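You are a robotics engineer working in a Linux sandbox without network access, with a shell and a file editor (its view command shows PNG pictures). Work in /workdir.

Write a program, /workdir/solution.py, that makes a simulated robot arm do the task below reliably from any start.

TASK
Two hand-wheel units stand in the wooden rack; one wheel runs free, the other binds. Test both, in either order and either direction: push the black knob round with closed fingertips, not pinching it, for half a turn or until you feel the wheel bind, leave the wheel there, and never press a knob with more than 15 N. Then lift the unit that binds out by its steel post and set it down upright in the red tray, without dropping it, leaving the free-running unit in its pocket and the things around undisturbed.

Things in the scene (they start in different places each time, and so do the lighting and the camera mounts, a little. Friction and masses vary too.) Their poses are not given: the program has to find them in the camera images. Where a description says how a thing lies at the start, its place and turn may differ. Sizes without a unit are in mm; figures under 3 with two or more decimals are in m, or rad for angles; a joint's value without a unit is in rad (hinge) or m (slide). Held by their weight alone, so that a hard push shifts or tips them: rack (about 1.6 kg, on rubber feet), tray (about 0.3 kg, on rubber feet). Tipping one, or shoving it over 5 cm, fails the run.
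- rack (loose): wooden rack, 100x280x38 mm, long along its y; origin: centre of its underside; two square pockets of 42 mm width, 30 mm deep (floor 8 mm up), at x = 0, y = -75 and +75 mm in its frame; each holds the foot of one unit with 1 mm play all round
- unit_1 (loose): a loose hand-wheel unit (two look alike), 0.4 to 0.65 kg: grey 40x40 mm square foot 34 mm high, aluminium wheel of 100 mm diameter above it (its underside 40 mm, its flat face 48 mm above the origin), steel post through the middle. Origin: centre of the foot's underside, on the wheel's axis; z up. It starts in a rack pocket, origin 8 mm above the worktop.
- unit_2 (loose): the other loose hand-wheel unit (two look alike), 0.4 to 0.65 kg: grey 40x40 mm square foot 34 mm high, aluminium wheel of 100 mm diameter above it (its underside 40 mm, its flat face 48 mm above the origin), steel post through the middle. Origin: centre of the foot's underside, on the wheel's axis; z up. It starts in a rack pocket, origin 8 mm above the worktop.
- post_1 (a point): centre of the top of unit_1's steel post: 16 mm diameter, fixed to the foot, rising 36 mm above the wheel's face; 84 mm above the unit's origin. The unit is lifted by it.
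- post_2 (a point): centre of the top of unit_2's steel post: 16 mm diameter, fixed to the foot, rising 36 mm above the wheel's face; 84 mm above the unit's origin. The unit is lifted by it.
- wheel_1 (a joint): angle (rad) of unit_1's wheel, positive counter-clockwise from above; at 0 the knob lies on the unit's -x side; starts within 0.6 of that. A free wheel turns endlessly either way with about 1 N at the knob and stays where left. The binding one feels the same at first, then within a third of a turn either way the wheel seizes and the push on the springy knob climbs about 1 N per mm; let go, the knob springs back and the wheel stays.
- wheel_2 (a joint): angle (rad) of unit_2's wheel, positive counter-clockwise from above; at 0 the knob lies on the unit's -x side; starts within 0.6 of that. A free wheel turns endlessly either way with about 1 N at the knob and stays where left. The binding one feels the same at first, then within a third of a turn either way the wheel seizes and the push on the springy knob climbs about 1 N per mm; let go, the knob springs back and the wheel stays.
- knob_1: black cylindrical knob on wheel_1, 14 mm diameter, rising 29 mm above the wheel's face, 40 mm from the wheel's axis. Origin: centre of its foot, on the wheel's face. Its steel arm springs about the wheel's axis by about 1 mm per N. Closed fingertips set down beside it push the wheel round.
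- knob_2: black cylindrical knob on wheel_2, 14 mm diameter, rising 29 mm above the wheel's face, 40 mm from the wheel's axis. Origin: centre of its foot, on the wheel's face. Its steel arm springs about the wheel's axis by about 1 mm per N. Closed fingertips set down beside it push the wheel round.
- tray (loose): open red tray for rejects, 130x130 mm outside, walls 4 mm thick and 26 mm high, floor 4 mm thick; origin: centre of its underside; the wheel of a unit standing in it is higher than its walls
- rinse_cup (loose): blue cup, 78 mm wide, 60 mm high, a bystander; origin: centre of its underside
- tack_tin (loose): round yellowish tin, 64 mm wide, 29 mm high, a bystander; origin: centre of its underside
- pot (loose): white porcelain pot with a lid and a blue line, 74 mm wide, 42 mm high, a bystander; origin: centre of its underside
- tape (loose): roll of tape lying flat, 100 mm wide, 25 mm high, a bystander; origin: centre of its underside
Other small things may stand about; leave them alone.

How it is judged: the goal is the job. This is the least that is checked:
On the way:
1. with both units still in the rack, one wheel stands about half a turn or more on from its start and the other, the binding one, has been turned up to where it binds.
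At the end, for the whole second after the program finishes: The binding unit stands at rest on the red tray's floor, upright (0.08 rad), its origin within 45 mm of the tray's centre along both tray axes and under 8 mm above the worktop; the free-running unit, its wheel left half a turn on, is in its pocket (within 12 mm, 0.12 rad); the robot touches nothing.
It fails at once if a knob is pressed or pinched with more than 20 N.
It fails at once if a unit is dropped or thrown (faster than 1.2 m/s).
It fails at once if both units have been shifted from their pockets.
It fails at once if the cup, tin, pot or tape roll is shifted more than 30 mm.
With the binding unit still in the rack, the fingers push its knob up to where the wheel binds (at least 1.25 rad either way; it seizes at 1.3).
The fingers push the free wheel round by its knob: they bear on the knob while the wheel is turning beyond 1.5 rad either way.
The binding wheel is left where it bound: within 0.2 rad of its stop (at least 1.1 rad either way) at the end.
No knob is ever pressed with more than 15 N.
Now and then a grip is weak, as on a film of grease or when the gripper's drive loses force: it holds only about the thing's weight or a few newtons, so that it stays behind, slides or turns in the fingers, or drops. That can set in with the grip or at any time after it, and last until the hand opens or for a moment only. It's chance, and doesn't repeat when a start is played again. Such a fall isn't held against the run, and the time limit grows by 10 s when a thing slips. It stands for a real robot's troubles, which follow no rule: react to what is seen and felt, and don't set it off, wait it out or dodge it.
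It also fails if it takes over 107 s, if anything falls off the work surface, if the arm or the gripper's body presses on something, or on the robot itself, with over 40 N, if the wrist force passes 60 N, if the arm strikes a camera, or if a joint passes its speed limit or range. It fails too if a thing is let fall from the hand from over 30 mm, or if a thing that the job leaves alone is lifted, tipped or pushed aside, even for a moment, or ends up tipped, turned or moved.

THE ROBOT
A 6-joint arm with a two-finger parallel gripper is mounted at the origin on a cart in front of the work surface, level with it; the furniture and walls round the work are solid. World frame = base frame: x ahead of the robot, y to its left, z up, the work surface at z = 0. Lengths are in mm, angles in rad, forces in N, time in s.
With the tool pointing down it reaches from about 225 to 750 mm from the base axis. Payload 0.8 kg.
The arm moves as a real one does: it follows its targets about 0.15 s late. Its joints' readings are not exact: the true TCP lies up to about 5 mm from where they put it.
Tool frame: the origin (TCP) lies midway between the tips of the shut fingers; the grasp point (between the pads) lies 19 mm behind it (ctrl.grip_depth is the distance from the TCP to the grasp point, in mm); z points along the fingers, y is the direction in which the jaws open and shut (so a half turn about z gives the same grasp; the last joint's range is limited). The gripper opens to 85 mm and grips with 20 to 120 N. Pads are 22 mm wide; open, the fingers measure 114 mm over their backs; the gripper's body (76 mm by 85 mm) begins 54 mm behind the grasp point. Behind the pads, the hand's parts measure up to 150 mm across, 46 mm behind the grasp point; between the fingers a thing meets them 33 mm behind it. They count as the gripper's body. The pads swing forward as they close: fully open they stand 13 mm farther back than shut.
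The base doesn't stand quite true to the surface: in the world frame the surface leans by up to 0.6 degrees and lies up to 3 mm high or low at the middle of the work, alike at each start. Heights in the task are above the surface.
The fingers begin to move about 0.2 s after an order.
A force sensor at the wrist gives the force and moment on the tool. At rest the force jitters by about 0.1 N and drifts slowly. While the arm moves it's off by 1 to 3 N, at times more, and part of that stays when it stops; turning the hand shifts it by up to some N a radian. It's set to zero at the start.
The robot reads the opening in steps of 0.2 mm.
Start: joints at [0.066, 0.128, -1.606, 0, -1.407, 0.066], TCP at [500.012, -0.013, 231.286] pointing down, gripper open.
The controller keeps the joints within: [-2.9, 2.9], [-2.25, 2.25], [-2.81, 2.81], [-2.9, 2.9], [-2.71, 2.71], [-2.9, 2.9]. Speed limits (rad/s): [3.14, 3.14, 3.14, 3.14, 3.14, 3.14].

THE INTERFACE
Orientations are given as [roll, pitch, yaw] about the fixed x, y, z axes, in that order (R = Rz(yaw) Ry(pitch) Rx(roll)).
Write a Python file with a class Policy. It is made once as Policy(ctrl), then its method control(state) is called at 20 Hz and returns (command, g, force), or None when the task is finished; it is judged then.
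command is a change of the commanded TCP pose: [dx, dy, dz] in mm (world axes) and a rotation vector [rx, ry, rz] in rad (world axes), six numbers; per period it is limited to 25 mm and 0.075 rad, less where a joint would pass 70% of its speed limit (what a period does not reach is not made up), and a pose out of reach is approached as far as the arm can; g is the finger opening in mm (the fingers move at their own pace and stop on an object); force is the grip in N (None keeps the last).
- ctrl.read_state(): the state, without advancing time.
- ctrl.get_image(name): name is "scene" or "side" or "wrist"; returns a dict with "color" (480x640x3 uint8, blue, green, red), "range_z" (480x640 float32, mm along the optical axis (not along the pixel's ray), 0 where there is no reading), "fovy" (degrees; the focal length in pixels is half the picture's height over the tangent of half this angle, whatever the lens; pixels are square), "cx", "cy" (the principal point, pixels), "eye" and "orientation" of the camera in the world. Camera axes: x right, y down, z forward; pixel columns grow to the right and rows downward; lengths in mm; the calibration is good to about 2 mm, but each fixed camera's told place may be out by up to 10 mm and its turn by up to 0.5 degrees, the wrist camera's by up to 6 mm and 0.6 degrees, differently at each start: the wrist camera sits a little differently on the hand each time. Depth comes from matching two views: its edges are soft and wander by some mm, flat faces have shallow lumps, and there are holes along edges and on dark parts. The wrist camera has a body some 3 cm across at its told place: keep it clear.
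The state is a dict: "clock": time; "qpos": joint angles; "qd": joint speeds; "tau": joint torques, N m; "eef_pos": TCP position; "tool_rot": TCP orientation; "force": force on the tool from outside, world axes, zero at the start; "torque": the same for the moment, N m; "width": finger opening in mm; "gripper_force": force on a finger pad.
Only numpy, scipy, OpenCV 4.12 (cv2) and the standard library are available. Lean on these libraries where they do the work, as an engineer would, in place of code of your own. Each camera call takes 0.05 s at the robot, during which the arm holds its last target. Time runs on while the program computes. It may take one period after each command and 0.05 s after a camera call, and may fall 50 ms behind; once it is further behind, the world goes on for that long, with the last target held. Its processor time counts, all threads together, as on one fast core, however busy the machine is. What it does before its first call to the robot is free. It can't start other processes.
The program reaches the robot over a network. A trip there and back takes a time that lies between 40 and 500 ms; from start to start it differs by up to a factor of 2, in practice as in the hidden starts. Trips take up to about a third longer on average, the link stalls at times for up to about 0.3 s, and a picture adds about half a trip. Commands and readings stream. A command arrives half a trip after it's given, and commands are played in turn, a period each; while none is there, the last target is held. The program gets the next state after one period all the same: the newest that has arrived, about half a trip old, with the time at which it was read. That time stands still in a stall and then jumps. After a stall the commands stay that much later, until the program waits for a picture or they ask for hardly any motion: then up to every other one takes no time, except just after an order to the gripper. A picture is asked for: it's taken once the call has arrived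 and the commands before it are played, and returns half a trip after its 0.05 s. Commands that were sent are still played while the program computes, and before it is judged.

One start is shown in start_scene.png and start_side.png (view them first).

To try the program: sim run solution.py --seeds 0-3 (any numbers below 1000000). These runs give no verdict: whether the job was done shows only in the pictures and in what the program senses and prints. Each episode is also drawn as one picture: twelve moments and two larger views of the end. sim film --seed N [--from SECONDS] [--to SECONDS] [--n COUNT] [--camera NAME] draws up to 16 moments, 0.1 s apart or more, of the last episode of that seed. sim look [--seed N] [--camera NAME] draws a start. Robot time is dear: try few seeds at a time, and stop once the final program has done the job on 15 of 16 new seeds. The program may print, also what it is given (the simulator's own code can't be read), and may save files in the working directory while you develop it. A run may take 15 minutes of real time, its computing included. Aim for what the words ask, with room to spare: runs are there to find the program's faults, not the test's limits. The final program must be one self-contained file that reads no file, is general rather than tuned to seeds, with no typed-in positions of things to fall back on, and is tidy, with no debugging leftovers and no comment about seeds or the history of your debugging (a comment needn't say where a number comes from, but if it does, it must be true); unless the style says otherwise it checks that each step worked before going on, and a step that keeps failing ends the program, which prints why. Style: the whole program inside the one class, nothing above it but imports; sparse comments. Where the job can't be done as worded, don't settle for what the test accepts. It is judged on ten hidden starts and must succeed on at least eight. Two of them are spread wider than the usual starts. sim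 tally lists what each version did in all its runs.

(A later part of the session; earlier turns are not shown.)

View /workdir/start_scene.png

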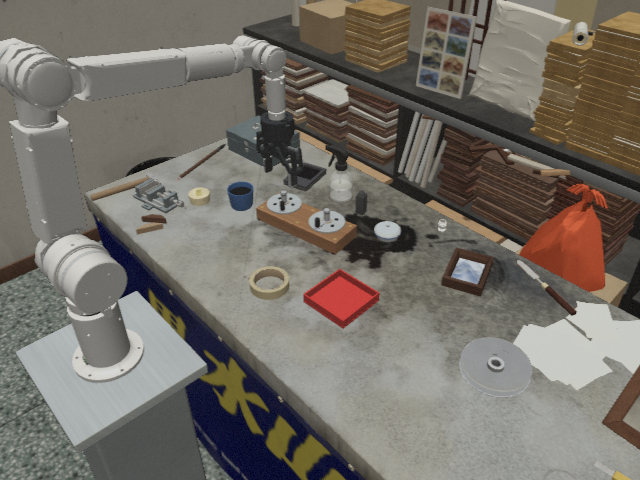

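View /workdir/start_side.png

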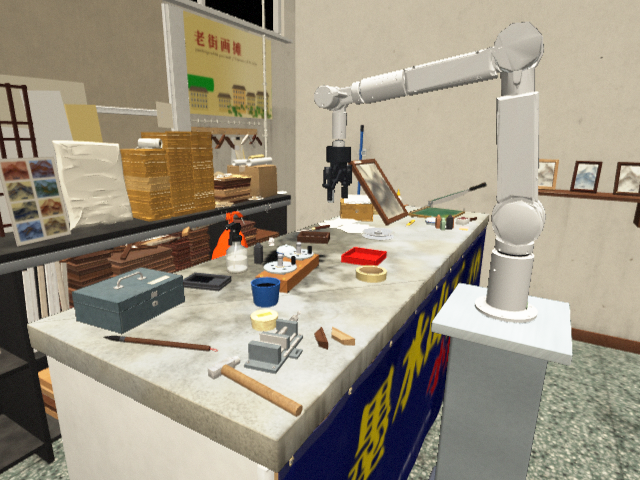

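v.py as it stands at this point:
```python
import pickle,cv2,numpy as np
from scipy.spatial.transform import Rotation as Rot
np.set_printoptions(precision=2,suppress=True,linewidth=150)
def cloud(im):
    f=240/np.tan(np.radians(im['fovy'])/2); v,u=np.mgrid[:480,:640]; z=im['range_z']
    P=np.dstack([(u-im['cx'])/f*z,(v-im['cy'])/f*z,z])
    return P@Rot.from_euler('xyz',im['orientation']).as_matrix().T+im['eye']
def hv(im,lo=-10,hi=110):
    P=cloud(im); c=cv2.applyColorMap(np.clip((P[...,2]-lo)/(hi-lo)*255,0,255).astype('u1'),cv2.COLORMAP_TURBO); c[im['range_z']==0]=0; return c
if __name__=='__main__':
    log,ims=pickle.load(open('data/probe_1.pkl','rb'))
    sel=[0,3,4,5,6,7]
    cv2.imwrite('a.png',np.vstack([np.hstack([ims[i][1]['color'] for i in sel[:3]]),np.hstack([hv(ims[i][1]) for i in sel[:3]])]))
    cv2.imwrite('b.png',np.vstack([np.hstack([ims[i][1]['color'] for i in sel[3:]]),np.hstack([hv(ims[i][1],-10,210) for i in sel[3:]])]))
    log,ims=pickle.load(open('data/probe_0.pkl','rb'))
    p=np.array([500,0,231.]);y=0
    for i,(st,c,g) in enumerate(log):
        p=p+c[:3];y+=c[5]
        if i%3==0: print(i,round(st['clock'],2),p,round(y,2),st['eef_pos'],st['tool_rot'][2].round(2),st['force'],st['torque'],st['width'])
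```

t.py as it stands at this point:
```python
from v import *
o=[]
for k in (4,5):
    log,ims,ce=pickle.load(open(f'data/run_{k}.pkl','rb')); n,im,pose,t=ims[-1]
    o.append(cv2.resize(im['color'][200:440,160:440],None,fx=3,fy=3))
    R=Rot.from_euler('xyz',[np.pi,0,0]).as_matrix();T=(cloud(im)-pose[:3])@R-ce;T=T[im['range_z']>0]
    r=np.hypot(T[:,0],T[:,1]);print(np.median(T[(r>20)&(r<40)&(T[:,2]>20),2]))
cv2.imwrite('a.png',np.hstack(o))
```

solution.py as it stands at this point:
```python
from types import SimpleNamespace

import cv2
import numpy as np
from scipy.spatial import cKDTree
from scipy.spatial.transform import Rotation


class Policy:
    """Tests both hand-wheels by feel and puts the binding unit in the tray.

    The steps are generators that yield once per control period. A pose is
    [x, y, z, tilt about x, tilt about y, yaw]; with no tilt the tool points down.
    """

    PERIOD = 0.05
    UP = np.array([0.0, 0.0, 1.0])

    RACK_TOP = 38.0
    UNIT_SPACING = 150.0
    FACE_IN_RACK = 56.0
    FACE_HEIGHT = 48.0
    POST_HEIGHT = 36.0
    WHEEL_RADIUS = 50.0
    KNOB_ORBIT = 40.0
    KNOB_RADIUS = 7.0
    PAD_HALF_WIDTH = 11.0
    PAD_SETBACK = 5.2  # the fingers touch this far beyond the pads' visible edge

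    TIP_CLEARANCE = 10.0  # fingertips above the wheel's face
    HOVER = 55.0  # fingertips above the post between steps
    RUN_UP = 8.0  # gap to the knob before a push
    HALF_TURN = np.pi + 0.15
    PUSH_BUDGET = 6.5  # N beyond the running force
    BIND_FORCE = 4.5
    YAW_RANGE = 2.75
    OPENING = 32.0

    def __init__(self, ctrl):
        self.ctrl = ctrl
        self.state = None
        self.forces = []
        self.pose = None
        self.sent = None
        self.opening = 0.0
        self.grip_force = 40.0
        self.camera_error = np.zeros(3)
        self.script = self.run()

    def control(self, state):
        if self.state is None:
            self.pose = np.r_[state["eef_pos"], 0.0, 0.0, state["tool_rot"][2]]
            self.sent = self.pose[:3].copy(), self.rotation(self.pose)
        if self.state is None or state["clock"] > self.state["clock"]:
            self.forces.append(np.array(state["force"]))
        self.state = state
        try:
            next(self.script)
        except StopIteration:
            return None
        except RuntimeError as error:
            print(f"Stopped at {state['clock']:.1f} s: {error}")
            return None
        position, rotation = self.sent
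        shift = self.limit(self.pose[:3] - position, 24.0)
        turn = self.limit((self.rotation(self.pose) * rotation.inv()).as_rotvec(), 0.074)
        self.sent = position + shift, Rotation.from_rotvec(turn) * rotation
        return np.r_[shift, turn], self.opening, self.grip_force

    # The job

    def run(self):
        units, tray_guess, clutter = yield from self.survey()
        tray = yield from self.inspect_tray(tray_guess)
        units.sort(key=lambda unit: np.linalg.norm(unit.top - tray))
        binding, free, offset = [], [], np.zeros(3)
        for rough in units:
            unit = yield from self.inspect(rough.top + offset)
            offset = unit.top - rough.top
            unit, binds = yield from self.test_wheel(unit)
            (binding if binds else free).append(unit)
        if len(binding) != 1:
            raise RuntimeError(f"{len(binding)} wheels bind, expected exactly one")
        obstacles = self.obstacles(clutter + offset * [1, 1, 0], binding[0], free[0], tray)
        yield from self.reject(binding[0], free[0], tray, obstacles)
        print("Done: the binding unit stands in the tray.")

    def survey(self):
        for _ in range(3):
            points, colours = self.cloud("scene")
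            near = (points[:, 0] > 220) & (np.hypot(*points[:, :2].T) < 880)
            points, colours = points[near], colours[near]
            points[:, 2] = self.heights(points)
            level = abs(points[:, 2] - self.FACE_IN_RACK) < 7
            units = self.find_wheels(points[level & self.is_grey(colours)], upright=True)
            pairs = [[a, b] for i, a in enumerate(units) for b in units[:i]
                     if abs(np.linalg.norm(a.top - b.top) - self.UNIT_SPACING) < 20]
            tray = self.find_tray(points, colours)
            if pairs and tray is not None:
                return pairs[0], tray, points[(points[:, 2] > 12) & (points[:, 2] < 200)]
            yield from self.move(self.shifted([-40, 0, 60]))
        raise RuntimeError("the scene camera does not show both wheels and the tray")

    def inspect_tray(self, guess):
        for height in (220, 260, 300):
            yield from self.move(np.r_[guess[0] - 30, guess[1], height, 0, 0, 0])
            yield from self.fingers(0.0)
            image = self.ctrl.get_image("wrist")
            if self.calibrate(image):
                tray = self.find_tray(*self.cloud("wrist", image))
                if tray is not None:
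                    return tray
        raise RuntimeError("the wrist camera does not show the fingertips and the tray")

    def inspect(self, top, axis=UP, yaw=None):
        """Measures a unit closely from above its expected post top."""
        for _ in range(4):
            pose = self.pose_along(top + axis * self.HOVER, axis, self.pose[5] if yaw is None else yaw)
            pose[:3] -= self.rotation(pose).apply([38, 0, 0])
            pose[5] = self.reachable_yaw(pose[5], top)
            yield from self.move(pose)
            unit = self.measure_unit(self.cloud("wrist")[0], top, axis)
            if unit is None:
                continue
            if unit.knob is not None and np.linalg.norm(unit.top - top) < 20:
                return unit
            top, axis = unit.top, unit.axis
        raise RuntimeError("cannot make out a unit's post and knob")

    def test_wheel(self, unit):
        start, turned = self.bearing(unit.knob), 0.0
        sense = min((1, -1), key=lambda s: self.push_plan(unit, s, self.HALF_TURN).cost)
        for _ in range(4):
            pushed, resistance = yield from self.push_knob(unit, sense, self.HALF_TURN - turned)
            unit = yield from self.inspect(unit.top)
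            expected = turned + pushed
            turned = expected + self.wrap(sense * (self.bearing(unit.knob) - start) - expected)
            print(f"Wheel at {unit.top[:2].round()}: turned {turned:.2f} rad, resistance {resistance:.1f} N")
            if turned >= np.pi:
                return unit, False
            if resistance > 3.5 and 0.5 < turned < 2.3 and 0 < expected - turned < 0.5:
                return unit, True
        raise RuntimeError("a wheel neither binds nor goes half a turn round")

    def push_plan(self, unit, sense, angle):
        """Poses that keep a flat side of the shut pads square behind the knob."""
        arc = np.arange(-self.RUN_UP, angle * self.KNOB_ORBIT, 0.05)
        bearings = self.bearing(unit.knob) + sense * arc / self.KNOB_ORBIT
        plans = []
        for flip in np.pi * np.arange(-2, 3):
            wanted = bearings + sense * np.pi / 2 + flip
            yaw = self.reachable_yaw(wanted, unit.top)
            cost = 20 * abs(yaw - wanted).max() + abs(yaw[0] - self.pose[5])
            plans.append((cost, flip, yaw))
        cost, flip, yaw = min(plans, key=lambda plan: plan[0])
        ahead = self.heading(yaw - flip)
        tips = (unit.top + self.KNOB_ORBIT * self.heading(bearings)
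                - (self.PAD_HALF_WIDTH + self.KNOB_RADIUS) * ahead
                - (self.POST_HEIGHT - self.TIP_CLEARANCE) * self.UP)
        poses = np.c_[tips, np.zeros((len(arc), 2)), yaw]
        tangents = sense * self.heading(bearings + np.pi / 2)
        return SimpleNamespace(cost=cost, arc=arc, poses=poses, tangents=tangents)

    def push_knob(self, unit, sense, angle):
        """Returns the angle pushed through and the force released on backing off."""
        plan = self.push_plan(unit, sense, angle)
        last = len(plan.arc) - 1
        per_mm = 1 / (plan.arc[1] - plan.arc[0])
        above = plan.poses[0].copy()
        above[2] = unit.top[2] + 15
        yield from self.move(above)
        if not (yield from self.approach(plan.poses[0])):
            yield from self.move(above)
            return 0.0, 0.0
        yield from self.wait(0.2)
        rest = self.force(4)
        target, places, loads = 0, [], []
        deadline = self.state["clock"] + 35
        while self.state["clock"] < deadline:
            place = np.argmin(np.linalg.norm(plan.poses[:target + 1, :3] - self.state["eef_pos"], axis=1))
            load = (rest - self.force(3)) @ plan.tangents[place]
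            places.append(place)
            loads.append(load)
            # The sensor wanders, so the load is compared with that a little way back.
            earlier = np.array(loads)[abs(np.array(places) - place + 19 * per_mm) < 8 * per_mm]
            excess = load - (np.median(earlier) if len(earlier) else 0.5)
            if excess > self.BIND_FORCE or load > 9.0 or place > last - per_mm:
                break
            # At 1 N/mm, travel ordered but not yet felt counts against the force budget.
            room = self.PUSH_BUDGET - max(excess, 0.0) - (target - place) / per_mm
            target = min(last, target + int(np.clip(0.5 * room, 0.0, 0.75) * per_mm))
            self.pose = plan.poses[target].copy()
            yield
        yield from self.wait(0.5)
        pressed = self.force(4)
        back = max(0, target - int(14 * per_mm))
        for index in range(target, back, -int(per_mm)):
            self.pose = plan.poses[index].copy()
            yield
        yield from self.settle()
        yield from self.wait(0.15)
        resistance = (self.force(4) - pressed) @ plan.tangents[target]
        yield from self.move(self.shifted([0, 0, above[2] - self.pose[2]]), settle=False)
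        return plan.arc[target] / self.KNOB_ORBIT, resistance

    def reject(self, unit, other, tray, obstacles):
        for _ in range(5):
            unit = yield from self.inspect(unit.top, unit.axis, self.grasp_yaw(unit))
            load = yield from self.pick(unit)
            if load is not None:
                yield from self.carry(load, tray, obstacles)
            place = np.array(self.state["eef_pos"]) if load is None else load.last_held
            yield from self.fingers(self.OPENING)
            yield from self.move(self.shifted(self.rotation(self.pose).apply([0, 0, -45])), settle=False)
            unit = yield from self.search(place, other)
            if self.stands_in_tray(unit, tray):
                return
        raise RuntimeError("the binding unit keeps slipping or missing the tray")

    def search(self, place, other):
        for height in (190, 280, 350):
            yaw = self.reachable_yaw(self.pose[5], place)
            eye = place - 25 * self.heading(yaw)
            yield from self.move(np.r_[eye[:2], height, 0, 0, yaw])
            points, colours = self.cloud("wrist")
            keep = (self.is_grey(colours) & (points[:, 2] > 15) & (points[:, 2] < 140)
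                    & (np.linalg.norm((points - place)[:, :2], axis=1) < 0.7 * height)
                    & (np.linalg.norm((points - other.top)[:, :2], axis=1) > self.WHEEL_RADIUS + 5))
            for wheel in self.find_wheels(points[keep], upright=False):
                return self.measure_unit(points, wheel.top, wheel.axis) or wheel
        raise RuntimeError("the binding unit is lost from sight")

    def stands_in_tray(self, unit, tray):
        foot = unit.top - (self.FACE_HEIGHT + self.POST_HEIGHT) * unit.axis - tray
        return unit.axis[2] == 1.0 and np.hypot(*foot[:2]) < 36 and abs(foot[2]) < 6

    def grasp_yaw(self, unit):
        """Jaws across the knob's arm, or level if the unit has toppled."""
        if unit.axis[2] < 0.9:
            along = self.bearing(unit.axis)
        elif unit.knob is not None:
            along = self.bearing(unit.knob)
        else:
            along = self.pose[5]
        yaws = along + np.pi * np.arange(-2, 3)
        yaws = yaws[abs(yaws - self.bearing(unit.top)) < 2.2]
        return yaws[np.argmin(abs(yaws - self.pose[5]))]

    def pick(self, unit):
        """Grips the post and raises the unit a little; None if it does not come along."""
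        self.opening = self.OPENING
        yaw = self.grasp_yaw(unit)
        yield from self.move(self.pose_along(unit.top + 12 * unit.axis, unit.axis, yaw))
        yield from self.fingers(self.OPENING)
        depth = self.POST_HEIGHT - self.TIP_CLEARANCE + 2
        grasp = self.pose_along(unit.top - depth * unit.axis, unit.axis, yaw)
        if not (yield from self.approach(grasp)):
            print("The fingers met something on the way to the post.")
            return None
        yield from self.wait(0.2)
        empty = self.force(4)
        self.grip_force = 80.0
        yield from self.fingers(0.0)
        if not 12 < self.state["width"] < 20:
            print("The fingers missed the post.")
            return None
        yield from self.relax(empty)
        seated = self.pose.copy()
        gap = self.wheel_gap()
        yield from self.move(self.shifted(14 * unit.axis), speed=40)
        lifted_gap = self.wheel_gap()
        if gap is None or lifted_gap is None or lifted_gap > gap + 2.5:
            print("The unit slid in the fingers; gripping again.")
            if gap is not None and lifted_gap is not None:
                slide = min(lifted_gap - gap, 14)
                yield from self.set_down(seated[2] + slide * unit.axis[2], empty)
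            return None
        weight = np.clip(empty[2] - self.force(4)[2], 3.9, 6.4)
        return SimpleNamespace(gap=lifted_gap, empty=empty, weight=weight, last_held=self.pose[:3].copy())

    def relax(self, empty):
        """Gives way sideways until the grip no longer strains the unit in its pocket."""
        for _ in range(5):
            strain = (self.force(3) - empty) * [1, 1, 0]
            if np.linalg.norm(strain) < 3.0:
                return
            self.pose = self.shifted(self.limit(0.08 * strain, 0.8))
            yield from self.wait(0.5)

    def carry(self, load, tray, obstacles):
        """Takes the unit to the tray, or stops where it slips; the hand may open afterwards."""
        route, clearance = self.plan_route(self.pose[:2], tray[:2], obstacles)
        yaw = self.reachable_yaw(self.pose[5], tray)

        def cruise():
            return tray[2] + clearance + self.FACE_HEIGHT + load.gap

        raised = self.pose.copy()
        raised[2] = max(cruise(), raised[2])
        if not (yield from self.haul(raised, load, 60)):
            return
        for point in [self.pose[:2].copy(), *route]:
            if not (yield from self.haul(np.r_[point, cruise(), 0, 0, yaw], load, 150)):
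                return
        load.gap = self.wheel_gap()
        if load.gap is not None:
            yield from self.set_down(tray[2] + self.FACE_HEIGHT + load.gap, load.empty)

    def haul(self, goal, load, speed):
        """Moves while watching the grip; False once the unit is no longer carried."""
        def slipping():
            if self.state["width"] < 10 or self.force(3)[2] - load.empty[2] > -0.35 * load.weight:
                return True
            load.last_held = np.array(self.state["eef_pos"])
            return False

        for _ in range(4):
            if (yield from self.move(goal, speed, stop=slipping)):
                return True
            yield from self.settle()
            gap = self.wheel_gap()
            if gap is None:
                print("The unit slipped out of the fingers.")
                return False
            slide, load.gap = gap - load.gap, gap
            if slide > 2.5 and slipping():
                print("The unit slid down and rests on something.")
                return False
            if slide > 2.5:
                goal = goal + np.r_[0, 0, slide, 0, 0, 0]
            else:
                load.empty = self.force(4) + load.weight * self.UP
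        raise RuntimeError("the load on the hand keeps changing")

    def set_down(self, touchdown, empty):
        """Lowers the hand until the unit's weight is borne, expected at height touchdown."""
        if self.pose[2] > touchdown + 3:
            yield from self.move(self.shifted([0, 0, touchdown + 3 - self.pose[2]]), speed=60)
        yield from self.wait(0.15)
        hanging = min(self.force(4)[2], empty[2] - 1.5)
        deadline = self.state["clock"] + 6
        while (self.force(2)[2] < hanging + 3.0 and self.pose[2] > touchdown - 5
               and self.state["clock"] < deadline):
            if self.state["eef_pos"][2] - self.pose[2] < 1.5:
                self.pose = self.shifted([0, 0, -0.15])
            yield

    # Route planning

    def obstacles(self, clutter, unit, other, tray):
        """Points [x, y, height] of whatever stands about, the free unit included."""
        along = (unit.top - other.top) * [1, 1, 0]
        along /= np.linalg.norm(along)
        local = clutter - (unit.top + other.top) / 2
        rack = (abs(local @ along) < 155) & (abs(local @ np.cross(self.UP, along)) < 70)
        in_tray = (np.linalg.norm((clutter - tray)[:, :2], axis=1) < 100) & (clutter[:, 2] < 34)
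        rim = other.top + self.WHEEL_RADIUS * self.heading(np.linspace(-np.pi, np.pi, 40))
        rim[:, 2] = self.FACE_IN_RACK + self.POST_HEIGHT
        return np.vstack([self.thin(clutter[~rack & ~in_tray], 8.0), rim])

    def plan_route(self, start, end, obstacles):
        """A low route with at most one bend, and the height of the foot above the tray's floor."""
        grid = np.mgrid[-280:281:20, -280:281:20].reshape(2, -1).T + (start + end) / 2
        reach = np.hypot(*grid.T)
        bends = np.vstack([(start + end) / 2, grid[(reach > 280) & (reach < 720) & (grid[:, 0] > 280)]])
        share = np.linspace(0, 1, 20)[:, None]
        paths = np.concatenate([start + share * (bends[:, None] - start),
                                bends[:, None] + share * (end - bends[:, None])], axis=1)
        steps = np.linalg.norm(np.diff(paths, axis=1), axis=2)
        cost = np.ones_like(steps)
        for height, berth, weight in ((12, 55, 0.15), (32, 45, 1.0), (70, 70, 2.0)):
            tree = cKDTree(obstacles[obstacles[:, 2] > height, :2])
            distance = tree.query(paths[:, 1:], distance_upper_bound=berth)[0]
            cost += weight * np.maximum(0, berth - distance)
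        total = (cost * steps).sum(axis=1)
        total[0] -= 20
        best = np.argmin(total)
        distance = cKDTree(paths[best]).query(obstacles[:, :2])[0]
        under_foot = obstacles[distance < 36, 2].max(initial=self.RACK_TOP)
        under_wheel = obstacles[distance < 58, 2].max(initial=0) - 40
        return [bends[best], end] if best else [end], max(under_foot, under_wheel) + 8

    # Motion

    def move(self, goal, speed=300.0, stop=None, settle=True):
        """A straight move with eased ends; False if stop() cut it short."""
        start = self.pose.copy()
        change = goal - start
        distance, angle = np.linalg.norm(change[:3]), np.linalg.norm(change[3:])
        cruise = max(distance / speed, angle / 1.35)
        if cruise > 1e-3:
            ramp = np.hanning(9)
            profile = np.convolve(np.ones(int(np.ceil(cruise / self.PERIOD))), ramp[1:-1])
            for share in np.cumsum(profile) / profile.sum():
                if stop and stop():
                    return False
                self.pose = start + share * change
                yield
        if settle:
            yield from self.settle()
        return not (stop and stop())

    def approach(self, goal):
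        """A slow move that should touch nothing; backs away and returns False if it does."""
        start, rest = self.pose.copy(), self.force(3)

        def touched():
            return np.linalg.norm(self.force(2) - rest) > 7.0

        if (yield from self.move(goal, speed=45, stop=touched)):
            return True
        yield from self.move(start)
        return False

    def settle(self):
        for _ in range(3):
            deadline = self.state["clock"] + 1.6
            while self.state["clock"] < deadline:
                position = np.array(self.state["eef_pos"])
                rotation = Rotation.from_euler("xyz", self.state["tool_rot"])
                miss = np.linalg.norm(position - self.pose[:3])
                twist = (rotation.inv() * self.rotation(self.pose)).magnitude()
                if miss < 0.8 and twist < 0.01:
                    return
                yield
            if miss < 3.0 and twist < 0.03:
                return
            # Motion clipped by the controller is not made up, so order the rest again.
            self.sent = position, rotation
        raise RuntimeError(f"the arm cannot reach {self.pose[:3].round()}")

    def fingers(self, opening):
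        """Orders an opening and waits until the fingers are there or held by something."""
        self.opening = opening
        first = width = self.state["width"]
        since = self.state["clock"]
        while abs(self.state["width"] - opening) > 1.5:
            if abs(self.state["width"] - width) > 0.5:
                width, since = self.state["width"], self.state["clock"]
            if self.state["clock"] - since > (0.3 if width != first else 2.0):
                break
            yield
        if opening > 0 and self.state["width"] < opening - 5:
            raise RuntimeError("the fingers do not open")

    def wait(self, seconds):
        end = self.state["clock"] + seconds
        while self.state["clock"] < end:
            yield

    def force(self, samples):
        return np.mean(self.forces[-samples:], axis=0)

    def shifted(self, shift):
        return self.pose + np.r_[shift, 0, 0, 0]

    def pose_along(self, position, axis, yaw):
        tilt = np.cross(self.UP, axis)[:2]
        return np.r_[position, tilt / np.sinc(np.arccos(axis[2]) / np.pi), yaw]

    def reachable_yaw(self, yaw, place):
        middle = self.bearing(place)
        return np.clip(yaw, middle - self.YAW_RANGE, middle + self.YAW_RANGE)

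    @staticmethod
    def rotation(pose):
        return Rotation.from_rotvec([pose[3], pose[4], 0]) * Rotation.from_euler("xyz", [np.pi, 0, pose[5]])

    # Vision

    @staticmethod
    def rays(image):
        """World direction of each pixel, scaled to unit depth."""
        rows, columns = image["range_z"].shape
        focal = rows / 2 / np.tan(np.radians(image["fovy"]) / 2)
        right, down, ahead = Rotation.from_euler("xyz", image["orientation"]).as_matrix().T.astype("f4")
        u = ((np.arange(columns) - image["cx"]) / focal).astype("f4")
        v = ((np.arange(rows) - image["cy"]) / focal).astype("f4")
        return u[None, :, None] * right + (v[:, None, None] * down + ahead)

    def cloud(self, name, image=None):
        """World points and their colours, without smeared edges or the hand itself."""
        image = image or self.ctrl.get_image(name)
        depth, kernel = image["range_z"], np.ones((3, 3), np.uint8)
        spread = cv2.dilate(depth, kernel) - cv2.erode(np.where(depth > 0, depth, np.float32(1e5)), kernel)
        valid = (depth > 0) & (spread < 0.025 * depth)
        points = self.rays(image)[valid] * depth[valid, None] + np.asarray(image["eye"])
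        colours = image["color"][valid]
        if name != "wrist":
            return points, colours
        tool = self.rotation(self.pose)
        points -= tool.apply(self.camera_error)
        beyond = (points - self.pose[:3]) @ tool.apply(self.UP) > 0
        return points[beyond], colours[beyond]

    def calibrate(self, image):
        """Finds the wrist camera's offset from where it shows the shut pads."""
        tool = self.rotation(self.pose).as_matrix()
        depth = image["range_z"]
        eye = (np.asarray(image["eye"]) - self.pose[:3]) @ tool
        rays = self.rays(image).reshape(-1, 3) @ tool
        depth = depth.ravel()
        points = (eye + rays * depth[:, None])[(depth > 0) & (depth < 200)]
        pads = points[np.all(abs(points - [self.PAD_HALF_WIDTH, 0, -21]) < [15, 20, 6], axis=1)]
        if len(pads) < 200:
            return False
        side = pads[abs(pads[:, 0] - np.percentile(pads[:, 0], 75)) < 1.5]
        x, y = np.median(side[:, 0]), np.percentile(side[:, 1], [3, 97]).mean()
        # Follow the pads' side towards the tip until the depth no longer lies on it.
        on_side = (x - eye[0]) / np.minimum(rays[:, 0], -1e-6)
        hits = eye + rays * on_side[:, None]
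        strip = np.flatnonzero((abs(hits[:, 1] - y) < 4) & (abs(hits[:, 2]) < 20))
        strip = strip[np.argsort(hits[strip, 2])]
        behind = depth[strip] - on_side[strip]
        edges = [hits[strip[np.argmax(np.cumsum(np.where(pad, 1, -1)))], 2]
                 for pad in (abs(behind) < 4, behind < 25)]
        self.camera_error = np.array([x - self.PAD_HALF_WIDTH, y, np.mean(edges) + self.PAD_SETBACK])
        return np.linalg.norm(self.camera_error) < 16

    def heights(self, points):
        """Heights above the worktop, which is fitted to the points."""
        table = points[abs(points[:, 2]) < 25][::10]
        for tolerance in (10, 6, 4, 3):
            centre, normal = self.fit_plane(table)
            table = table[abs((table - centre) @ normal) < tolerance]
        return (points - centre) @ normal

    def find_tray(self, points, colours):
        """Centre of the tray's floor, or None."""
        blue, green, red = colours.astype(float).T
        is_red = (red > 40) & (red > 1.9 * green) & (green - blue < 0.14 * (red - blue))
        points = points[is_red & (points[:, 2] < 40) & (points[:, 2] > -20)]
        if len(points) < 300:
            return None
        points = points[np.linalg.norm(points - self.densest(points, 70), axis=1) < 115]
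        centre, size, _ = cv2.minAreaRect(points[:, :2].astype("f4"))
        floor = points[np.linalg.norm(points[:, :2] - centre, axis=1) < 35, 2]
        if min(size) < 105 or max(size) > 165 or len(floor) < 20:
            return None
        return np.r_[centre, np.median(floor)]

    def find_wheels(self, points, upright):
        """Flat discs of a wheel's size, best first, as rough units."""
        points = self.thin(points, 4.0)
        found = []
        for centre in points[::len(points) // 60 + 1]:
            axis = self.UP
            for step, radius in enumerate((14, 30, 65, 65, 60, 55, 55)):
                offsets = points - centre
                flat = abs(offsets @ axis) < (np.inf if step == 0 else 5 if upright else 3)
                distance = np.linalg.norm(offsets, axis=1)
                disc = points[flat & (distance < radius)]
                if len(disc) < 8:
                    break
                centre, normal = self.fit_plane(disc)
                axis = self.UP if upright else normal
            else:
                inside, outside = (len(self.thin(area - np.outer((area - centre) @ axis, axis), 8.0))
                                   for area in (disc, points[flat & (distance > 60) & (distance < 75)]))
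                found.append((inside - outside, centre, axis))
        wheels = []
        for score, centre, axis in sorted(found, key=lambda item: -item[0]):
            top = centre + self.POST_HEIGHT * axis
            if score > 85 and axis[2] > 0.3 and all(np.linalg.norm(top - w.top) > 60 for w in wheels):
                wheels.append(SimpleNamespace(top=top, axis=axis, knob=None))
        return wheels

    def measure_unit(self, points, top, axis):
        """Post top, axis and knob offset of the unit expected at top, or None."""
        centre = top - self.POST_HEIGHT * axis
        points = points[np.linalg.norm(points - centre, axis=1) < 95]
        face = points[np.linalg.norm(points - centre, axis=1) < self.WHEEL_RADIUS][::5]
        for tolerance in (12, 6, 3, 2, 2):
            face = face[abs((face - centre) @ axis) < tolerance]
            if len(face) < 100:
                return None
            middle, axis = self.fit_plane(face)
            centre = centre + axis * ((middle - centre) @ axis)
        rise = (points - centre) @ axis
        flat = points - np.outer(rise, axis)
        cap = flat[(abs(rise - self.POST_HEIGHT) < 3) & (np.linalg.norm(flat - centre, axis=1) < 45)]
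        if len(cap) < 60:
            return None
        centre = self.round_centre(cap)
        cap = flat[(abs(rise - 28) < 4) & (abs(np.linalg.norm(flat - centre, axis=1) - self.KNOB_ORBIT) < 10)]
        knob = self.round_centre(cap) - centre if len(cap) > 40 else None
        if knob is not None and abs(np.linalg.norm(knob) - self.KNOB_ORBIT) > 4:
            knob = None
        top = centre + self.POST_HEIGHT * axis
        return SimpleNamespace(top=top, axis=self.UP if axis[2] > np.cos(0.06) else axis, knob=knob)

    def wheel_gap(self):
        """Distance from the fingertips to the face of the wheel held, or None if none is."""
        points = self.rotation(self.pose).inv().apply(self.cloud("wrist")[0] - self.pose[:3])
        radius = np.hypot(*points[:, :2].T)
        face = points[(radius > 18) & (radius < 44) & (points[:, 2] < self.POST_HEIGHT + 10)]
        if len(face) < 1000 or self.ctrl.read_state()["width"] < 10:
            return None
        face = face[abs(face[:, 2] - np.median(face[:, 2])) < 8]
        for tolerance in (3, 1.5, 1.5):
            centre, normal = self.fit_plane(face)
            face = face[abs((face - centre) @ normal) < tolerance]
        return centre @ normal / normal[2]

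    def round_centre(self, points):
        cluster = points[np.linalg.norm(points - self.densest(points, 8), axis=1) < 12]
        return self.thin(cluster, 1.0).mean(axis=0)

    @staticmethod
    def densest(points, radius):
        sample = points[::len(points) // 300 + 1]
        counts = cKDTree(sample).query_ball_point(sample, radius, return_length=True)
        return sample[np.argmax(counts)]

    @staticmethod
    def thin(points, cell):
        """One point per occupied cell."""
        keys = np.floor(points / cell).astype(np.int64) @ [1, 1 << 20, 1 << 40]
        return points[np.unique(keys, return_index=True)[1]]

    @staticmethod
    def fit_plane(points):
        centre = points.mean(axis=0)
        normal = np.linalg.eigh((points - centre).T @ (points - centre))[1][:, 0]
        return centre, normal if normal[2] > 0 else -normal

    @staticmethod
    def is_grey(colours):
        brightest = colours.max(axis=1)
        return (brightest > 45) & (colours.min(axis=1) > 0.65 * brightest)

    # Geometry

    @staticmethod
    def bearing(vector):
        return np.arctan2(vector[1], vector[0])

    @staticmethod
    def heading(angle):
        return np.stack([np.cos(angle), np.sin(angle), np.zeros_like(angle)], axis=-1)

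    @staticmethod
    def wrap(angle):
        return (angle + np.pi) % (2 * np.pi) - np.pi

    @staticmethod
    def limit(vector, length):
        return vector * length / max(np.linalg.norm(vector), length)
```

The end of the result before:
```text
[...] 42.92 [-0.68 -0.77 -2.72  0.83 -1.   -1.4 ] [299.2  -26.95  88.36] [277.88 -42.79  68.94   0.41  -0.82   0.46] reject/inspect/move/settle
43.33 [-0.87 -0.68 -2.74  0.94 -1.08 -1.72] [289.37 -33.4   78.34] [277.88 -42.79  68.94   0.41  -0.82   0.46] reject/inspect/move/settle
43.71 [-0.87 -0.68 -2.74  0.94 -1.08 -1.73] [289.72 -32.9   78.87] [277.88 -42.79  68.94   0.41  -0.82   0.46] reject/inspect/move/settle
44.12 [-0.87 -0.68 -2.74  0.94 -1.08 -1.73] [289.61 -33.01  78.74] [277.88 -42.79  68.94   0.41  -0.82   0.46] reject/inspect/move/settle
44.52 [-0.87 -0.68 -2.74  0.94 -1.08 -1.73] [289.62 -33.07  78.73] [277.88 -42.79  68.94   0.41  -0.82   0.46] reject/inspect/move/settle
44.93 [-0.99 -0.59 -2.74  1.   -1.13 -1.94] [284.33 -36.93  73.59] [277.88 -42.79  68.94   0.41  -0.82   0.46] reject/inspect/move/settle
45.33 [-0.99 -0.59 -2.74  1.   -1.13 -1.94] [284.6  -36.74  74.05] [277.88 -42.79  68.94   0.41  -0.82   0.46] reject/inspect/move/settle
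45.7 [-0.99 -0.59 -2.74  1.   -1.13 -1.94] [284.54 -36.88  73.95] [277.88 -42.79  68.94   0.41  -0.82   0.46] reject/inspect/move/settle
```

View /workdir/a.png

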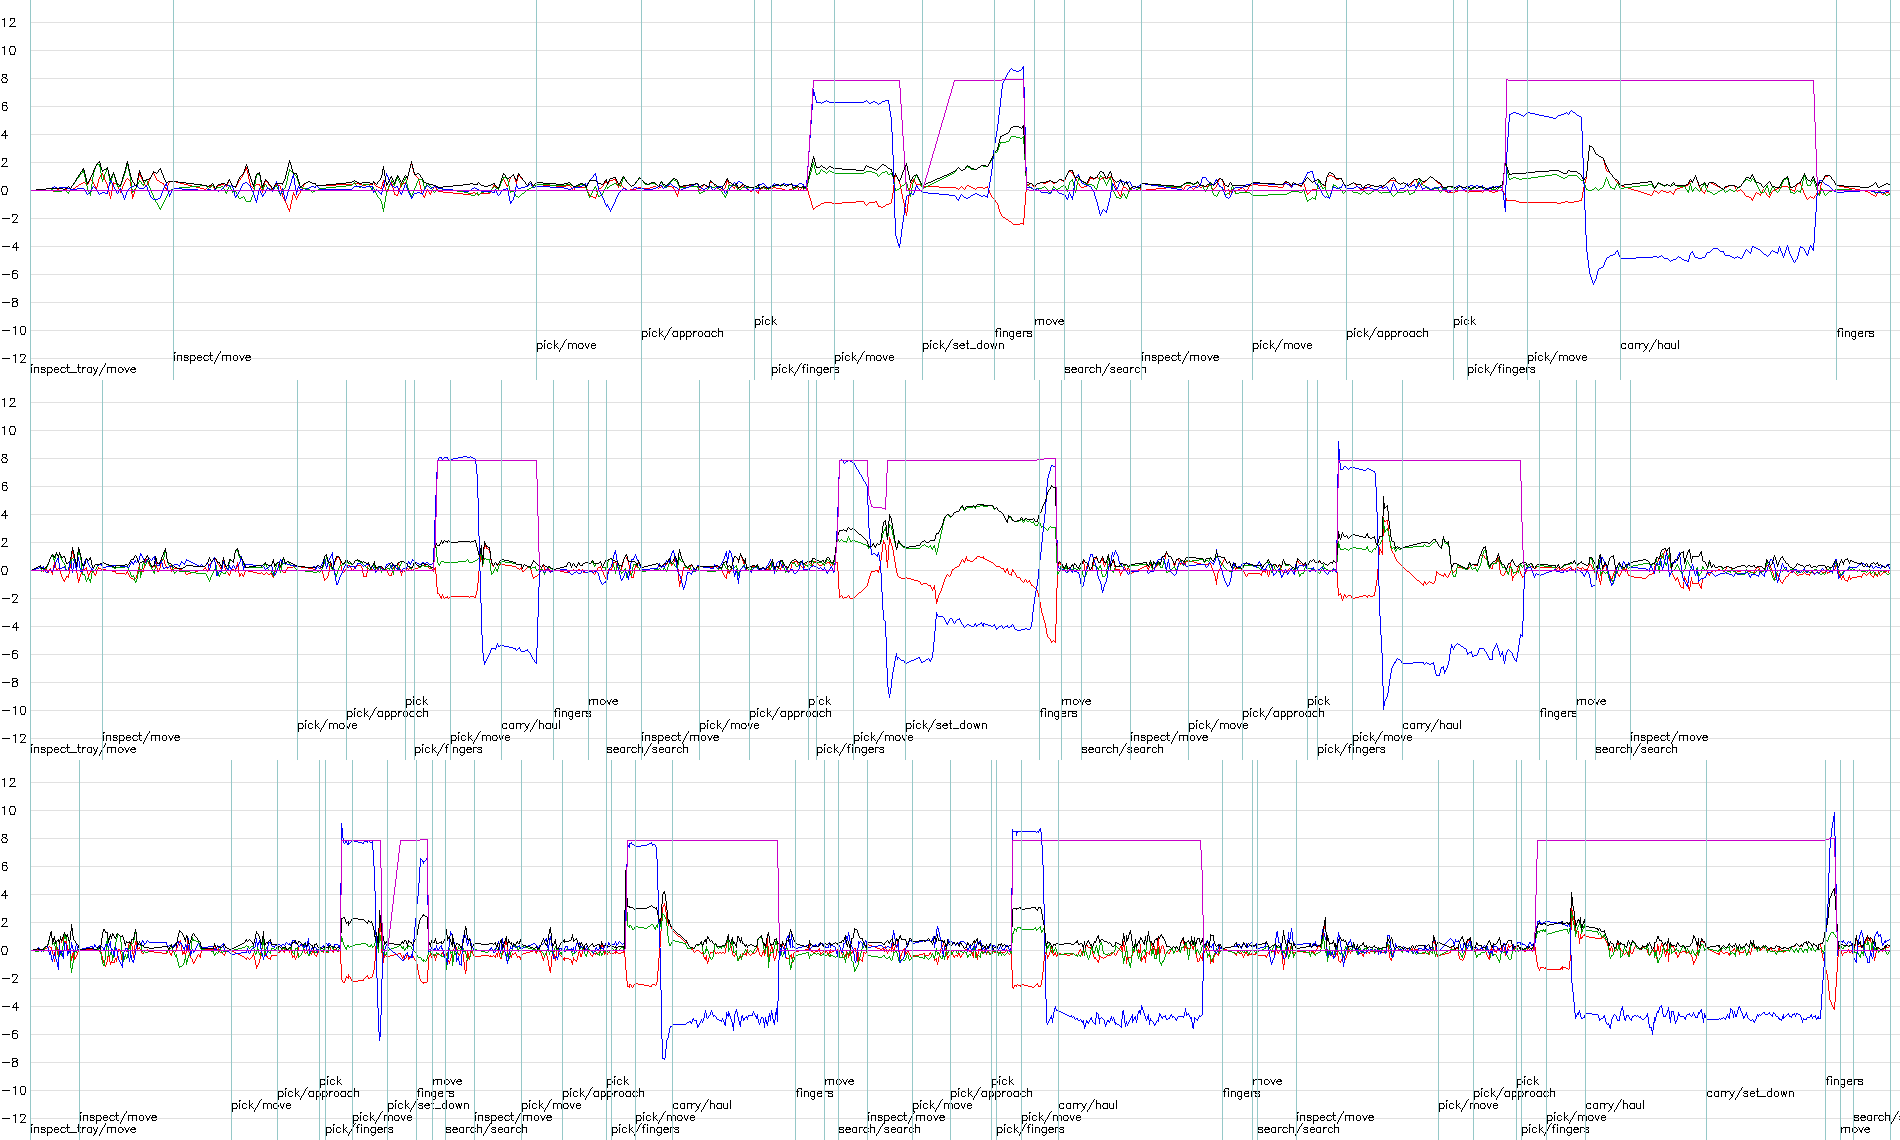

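```bash
cd /workdir; python3 - <<'E'
s=open('solution.py').read()
def rep(a,b):
    global s
    assert a in s,a
    s=s.replace(a,b)
a=s.index("    def fingers(self");b=s.index("    def wait(self")
s=s[:a]+'''    def fingers(self, opening):
        """Orders an opening and waits until the fingers are there or grip something."""
        self.opening = opening
        deadline = self.state["clock"] + 3.0
        while abs(self.state["width"] - opening) > 1.5 and self.state["clock"] < deadline:
            if opening == 0 and self.firm_grip():
                yield from self.wait(0.2)
                return
            yield
        if self.state["width"] < opening - 5:
            raise RuntimeError("the fingers do not open")

    def firm_grip(self):
        return self.state["gripper_force"] > 0.7 * self.grip_force

'''+s[b:]
rep('image = self.ctrl.get_image("wrist")','image = self.picture("wrist")')
rep('image or self.ctrl.get_image(name)','image or self.picture(name)')
rep('''    # Vision

''','''    # Vision

    def picture(self, name):
        image = self.ctrl.get_image(name)
        self.observe(self.ctrl.read_state())
        return image

''')
rep('''        if self.state is None or state["clock"] > self.state["clock"]:
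            self.forces.append(np.array(state["force"]))
        self.state = state
        try:''','''        self.observe(state)
        try:''')
rep('''    # The job
''','''    def observe(self, state):
        if self.state is None or state["clock"] > self.state["clock"]:
            self.forces.append(np.array(state["force"]))
            self.state = state

    # The job
''')
rep('self.ctrl.read_state()["width"] < 10','self.state["width"] < 10')
rep('''        if not 12 < self.state["width"] < 20:
            print("The fingers missed the post.")''','''        if not (11 < self.state["width"] < 20 and self.firm_grip()):
            print("The fingers have no firm hold of the post.")''')
rep('''lifted_gap > gap + 2.5:
            print("The unit slid in the fingers; gripping again.")''','''lifted_gap > gap + 2.5 or not self.firm_grip():
            print("The grip is weak or the unit slid in it.")''')
rep("slide = min(lifted_gap - gap, 14)","slide = np.clip(lifted_gap - gap, 0, 14)")
rep('''            yield from self.settle()
            gap = self.wheel_gap()
            if gap is None:''','''            yield from self.wait(0.5)
            gap = self.wheel_gap()
            if gap is None:''')
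rep('''        tangents = sense''','''        cost += 0.2 * max(0.0, np.hypot(*tips[:, :2].T).max() - self.REACH)
        tangents = sense''')
rep("    YAW_RANGE = 2.75\n","    YAW_RANGE = 2.75\n    REACH = 720.0\n")
rep("(reach < 720)","(reach < self.REACH)")
open('solution.py','w').write(s)
E
cat > off2.py <<'E'
from v import *
import sys
src=open('solution.py').read().replace("        wheels = []\n","        wheels = []; self.found=found\n");exec(src)
class C:
    def get_image(s,n): return s.im
    def read_state(s): return dict(clock=0,force=0)
tiles=[]
for k in range(6,19):
    log,ims,ce=pickle.load(open(f'data/run_{k}.pkl','rb'))
    c=C();p=Policy(c);c.im=ims[0][1]
    try: next(p.survey())
    except StopIteration as e: u,tr,cl=e.value
    sc=[max(s for s,cc,a in p.found if np.linalg.norm(cc+[0,0,36]-x.top)<10) for x in u]; other=max([s for s,cc,a in p.found if all(np.linalg.norm(cc+[0,0,36]-x.top)>60 for x in u)]+[0])
    pts,col=p.cloud('scene');w=col[np.linalg.norm(pts-u[0].top+[0,0,36],axis=1)<45];r=col[np.linalg.norm((pts-tr)[:,:2],axis=1)<40]
    u.sort(key=lambda x:np.linalg.norm(x.top-tr))
    ob=p.obstacles(cl,u[0],u[1],tr)
    print(k,sc,other,round(np.linalg.norm(u[0].top-u[1].top)),np.median(w,0),np.median(r,0),p.plan_route(u[0].top[:2],tr[:2],ob)[1],p.plan_route(u[1].top[:2],tr[:2],p.obstacles(cl,u[1],u[0],tr))[1])
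    M=np.zeros((400,300,3),'u1')
    for q in ob: cv2.circle(M,(int((q[0]-250)/2),int((350-q[1])/2)),1,(0,255,0) if q[2]<32 else (0,255,255) if q[2]<70 else (0,0,255),-1)
    cv2.polylines(M,[np.array([[(q[0]-250)/2,(350-q[1])/2] for q in [u[0].top,*p.plan_route(u[0].top[:2],tr[:2],ob)[0]]],'i4')],False,(255,255,255));M[:,0]=99;M[0]=99;tiles.append(M)
cv2.imwrite('b.png',np.vstack([np.hstack(tiles[:6]),np.hstack(tiles[6:12])]))
E
python3 off2.py
```

View /workdir/b.png

```text
6 [100, 102] 22 145 [153. 159. 167.] [ 53.  56. 180.] 46.0 46.0
7 [100, 105] 20 156 [140.  154.5 166. ] [ 59.  64. 200.] 46.0 46.0
8 [101, 103] 32 142 [150. 160. 172.] [ 62.  68. 184.] 46.0 46.0
9 [98, 99] 22 149 [177. 179. 177.] [ 61.  64. 199.] 46.0 46.0
10 [96, 111] 17 142 [143.5 147.  146.5] [ 51.  54. 182.] 46.0 46.0
11 [98, 108] 24 150 [157. 162. 164.] [ 63.  68. 177.] 46.0 46.0
12 [103, 108] 18 142 [161. 164. 169.] [ 63.  67. 206.] 46.0 46.0
13 [91, 110] 24 150 [167. 166. 168.] [ 63.  67. 209.] 46.0 46.0
14 [107, 114] 26 147 [152. 156. 158.] [ 68.  74. 190.] 46.0 46.0
15 [99, 118] 28 148 [153. 164. 167.] [ 62.  66. 206.] 46.0 46.0
16 [99, 99] 18 148 [143. 148. 164.] [ 57.  61. 196.] 46.0 46.0
17 [96, 103] 29 150 [164. 169. 170.] [ 49.  52. 170.] 46.0 46.0
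18 [92, 95] 22 151 [148.5 151.  149. ] [ 67.  72. 193.] 46.0 46.0
```

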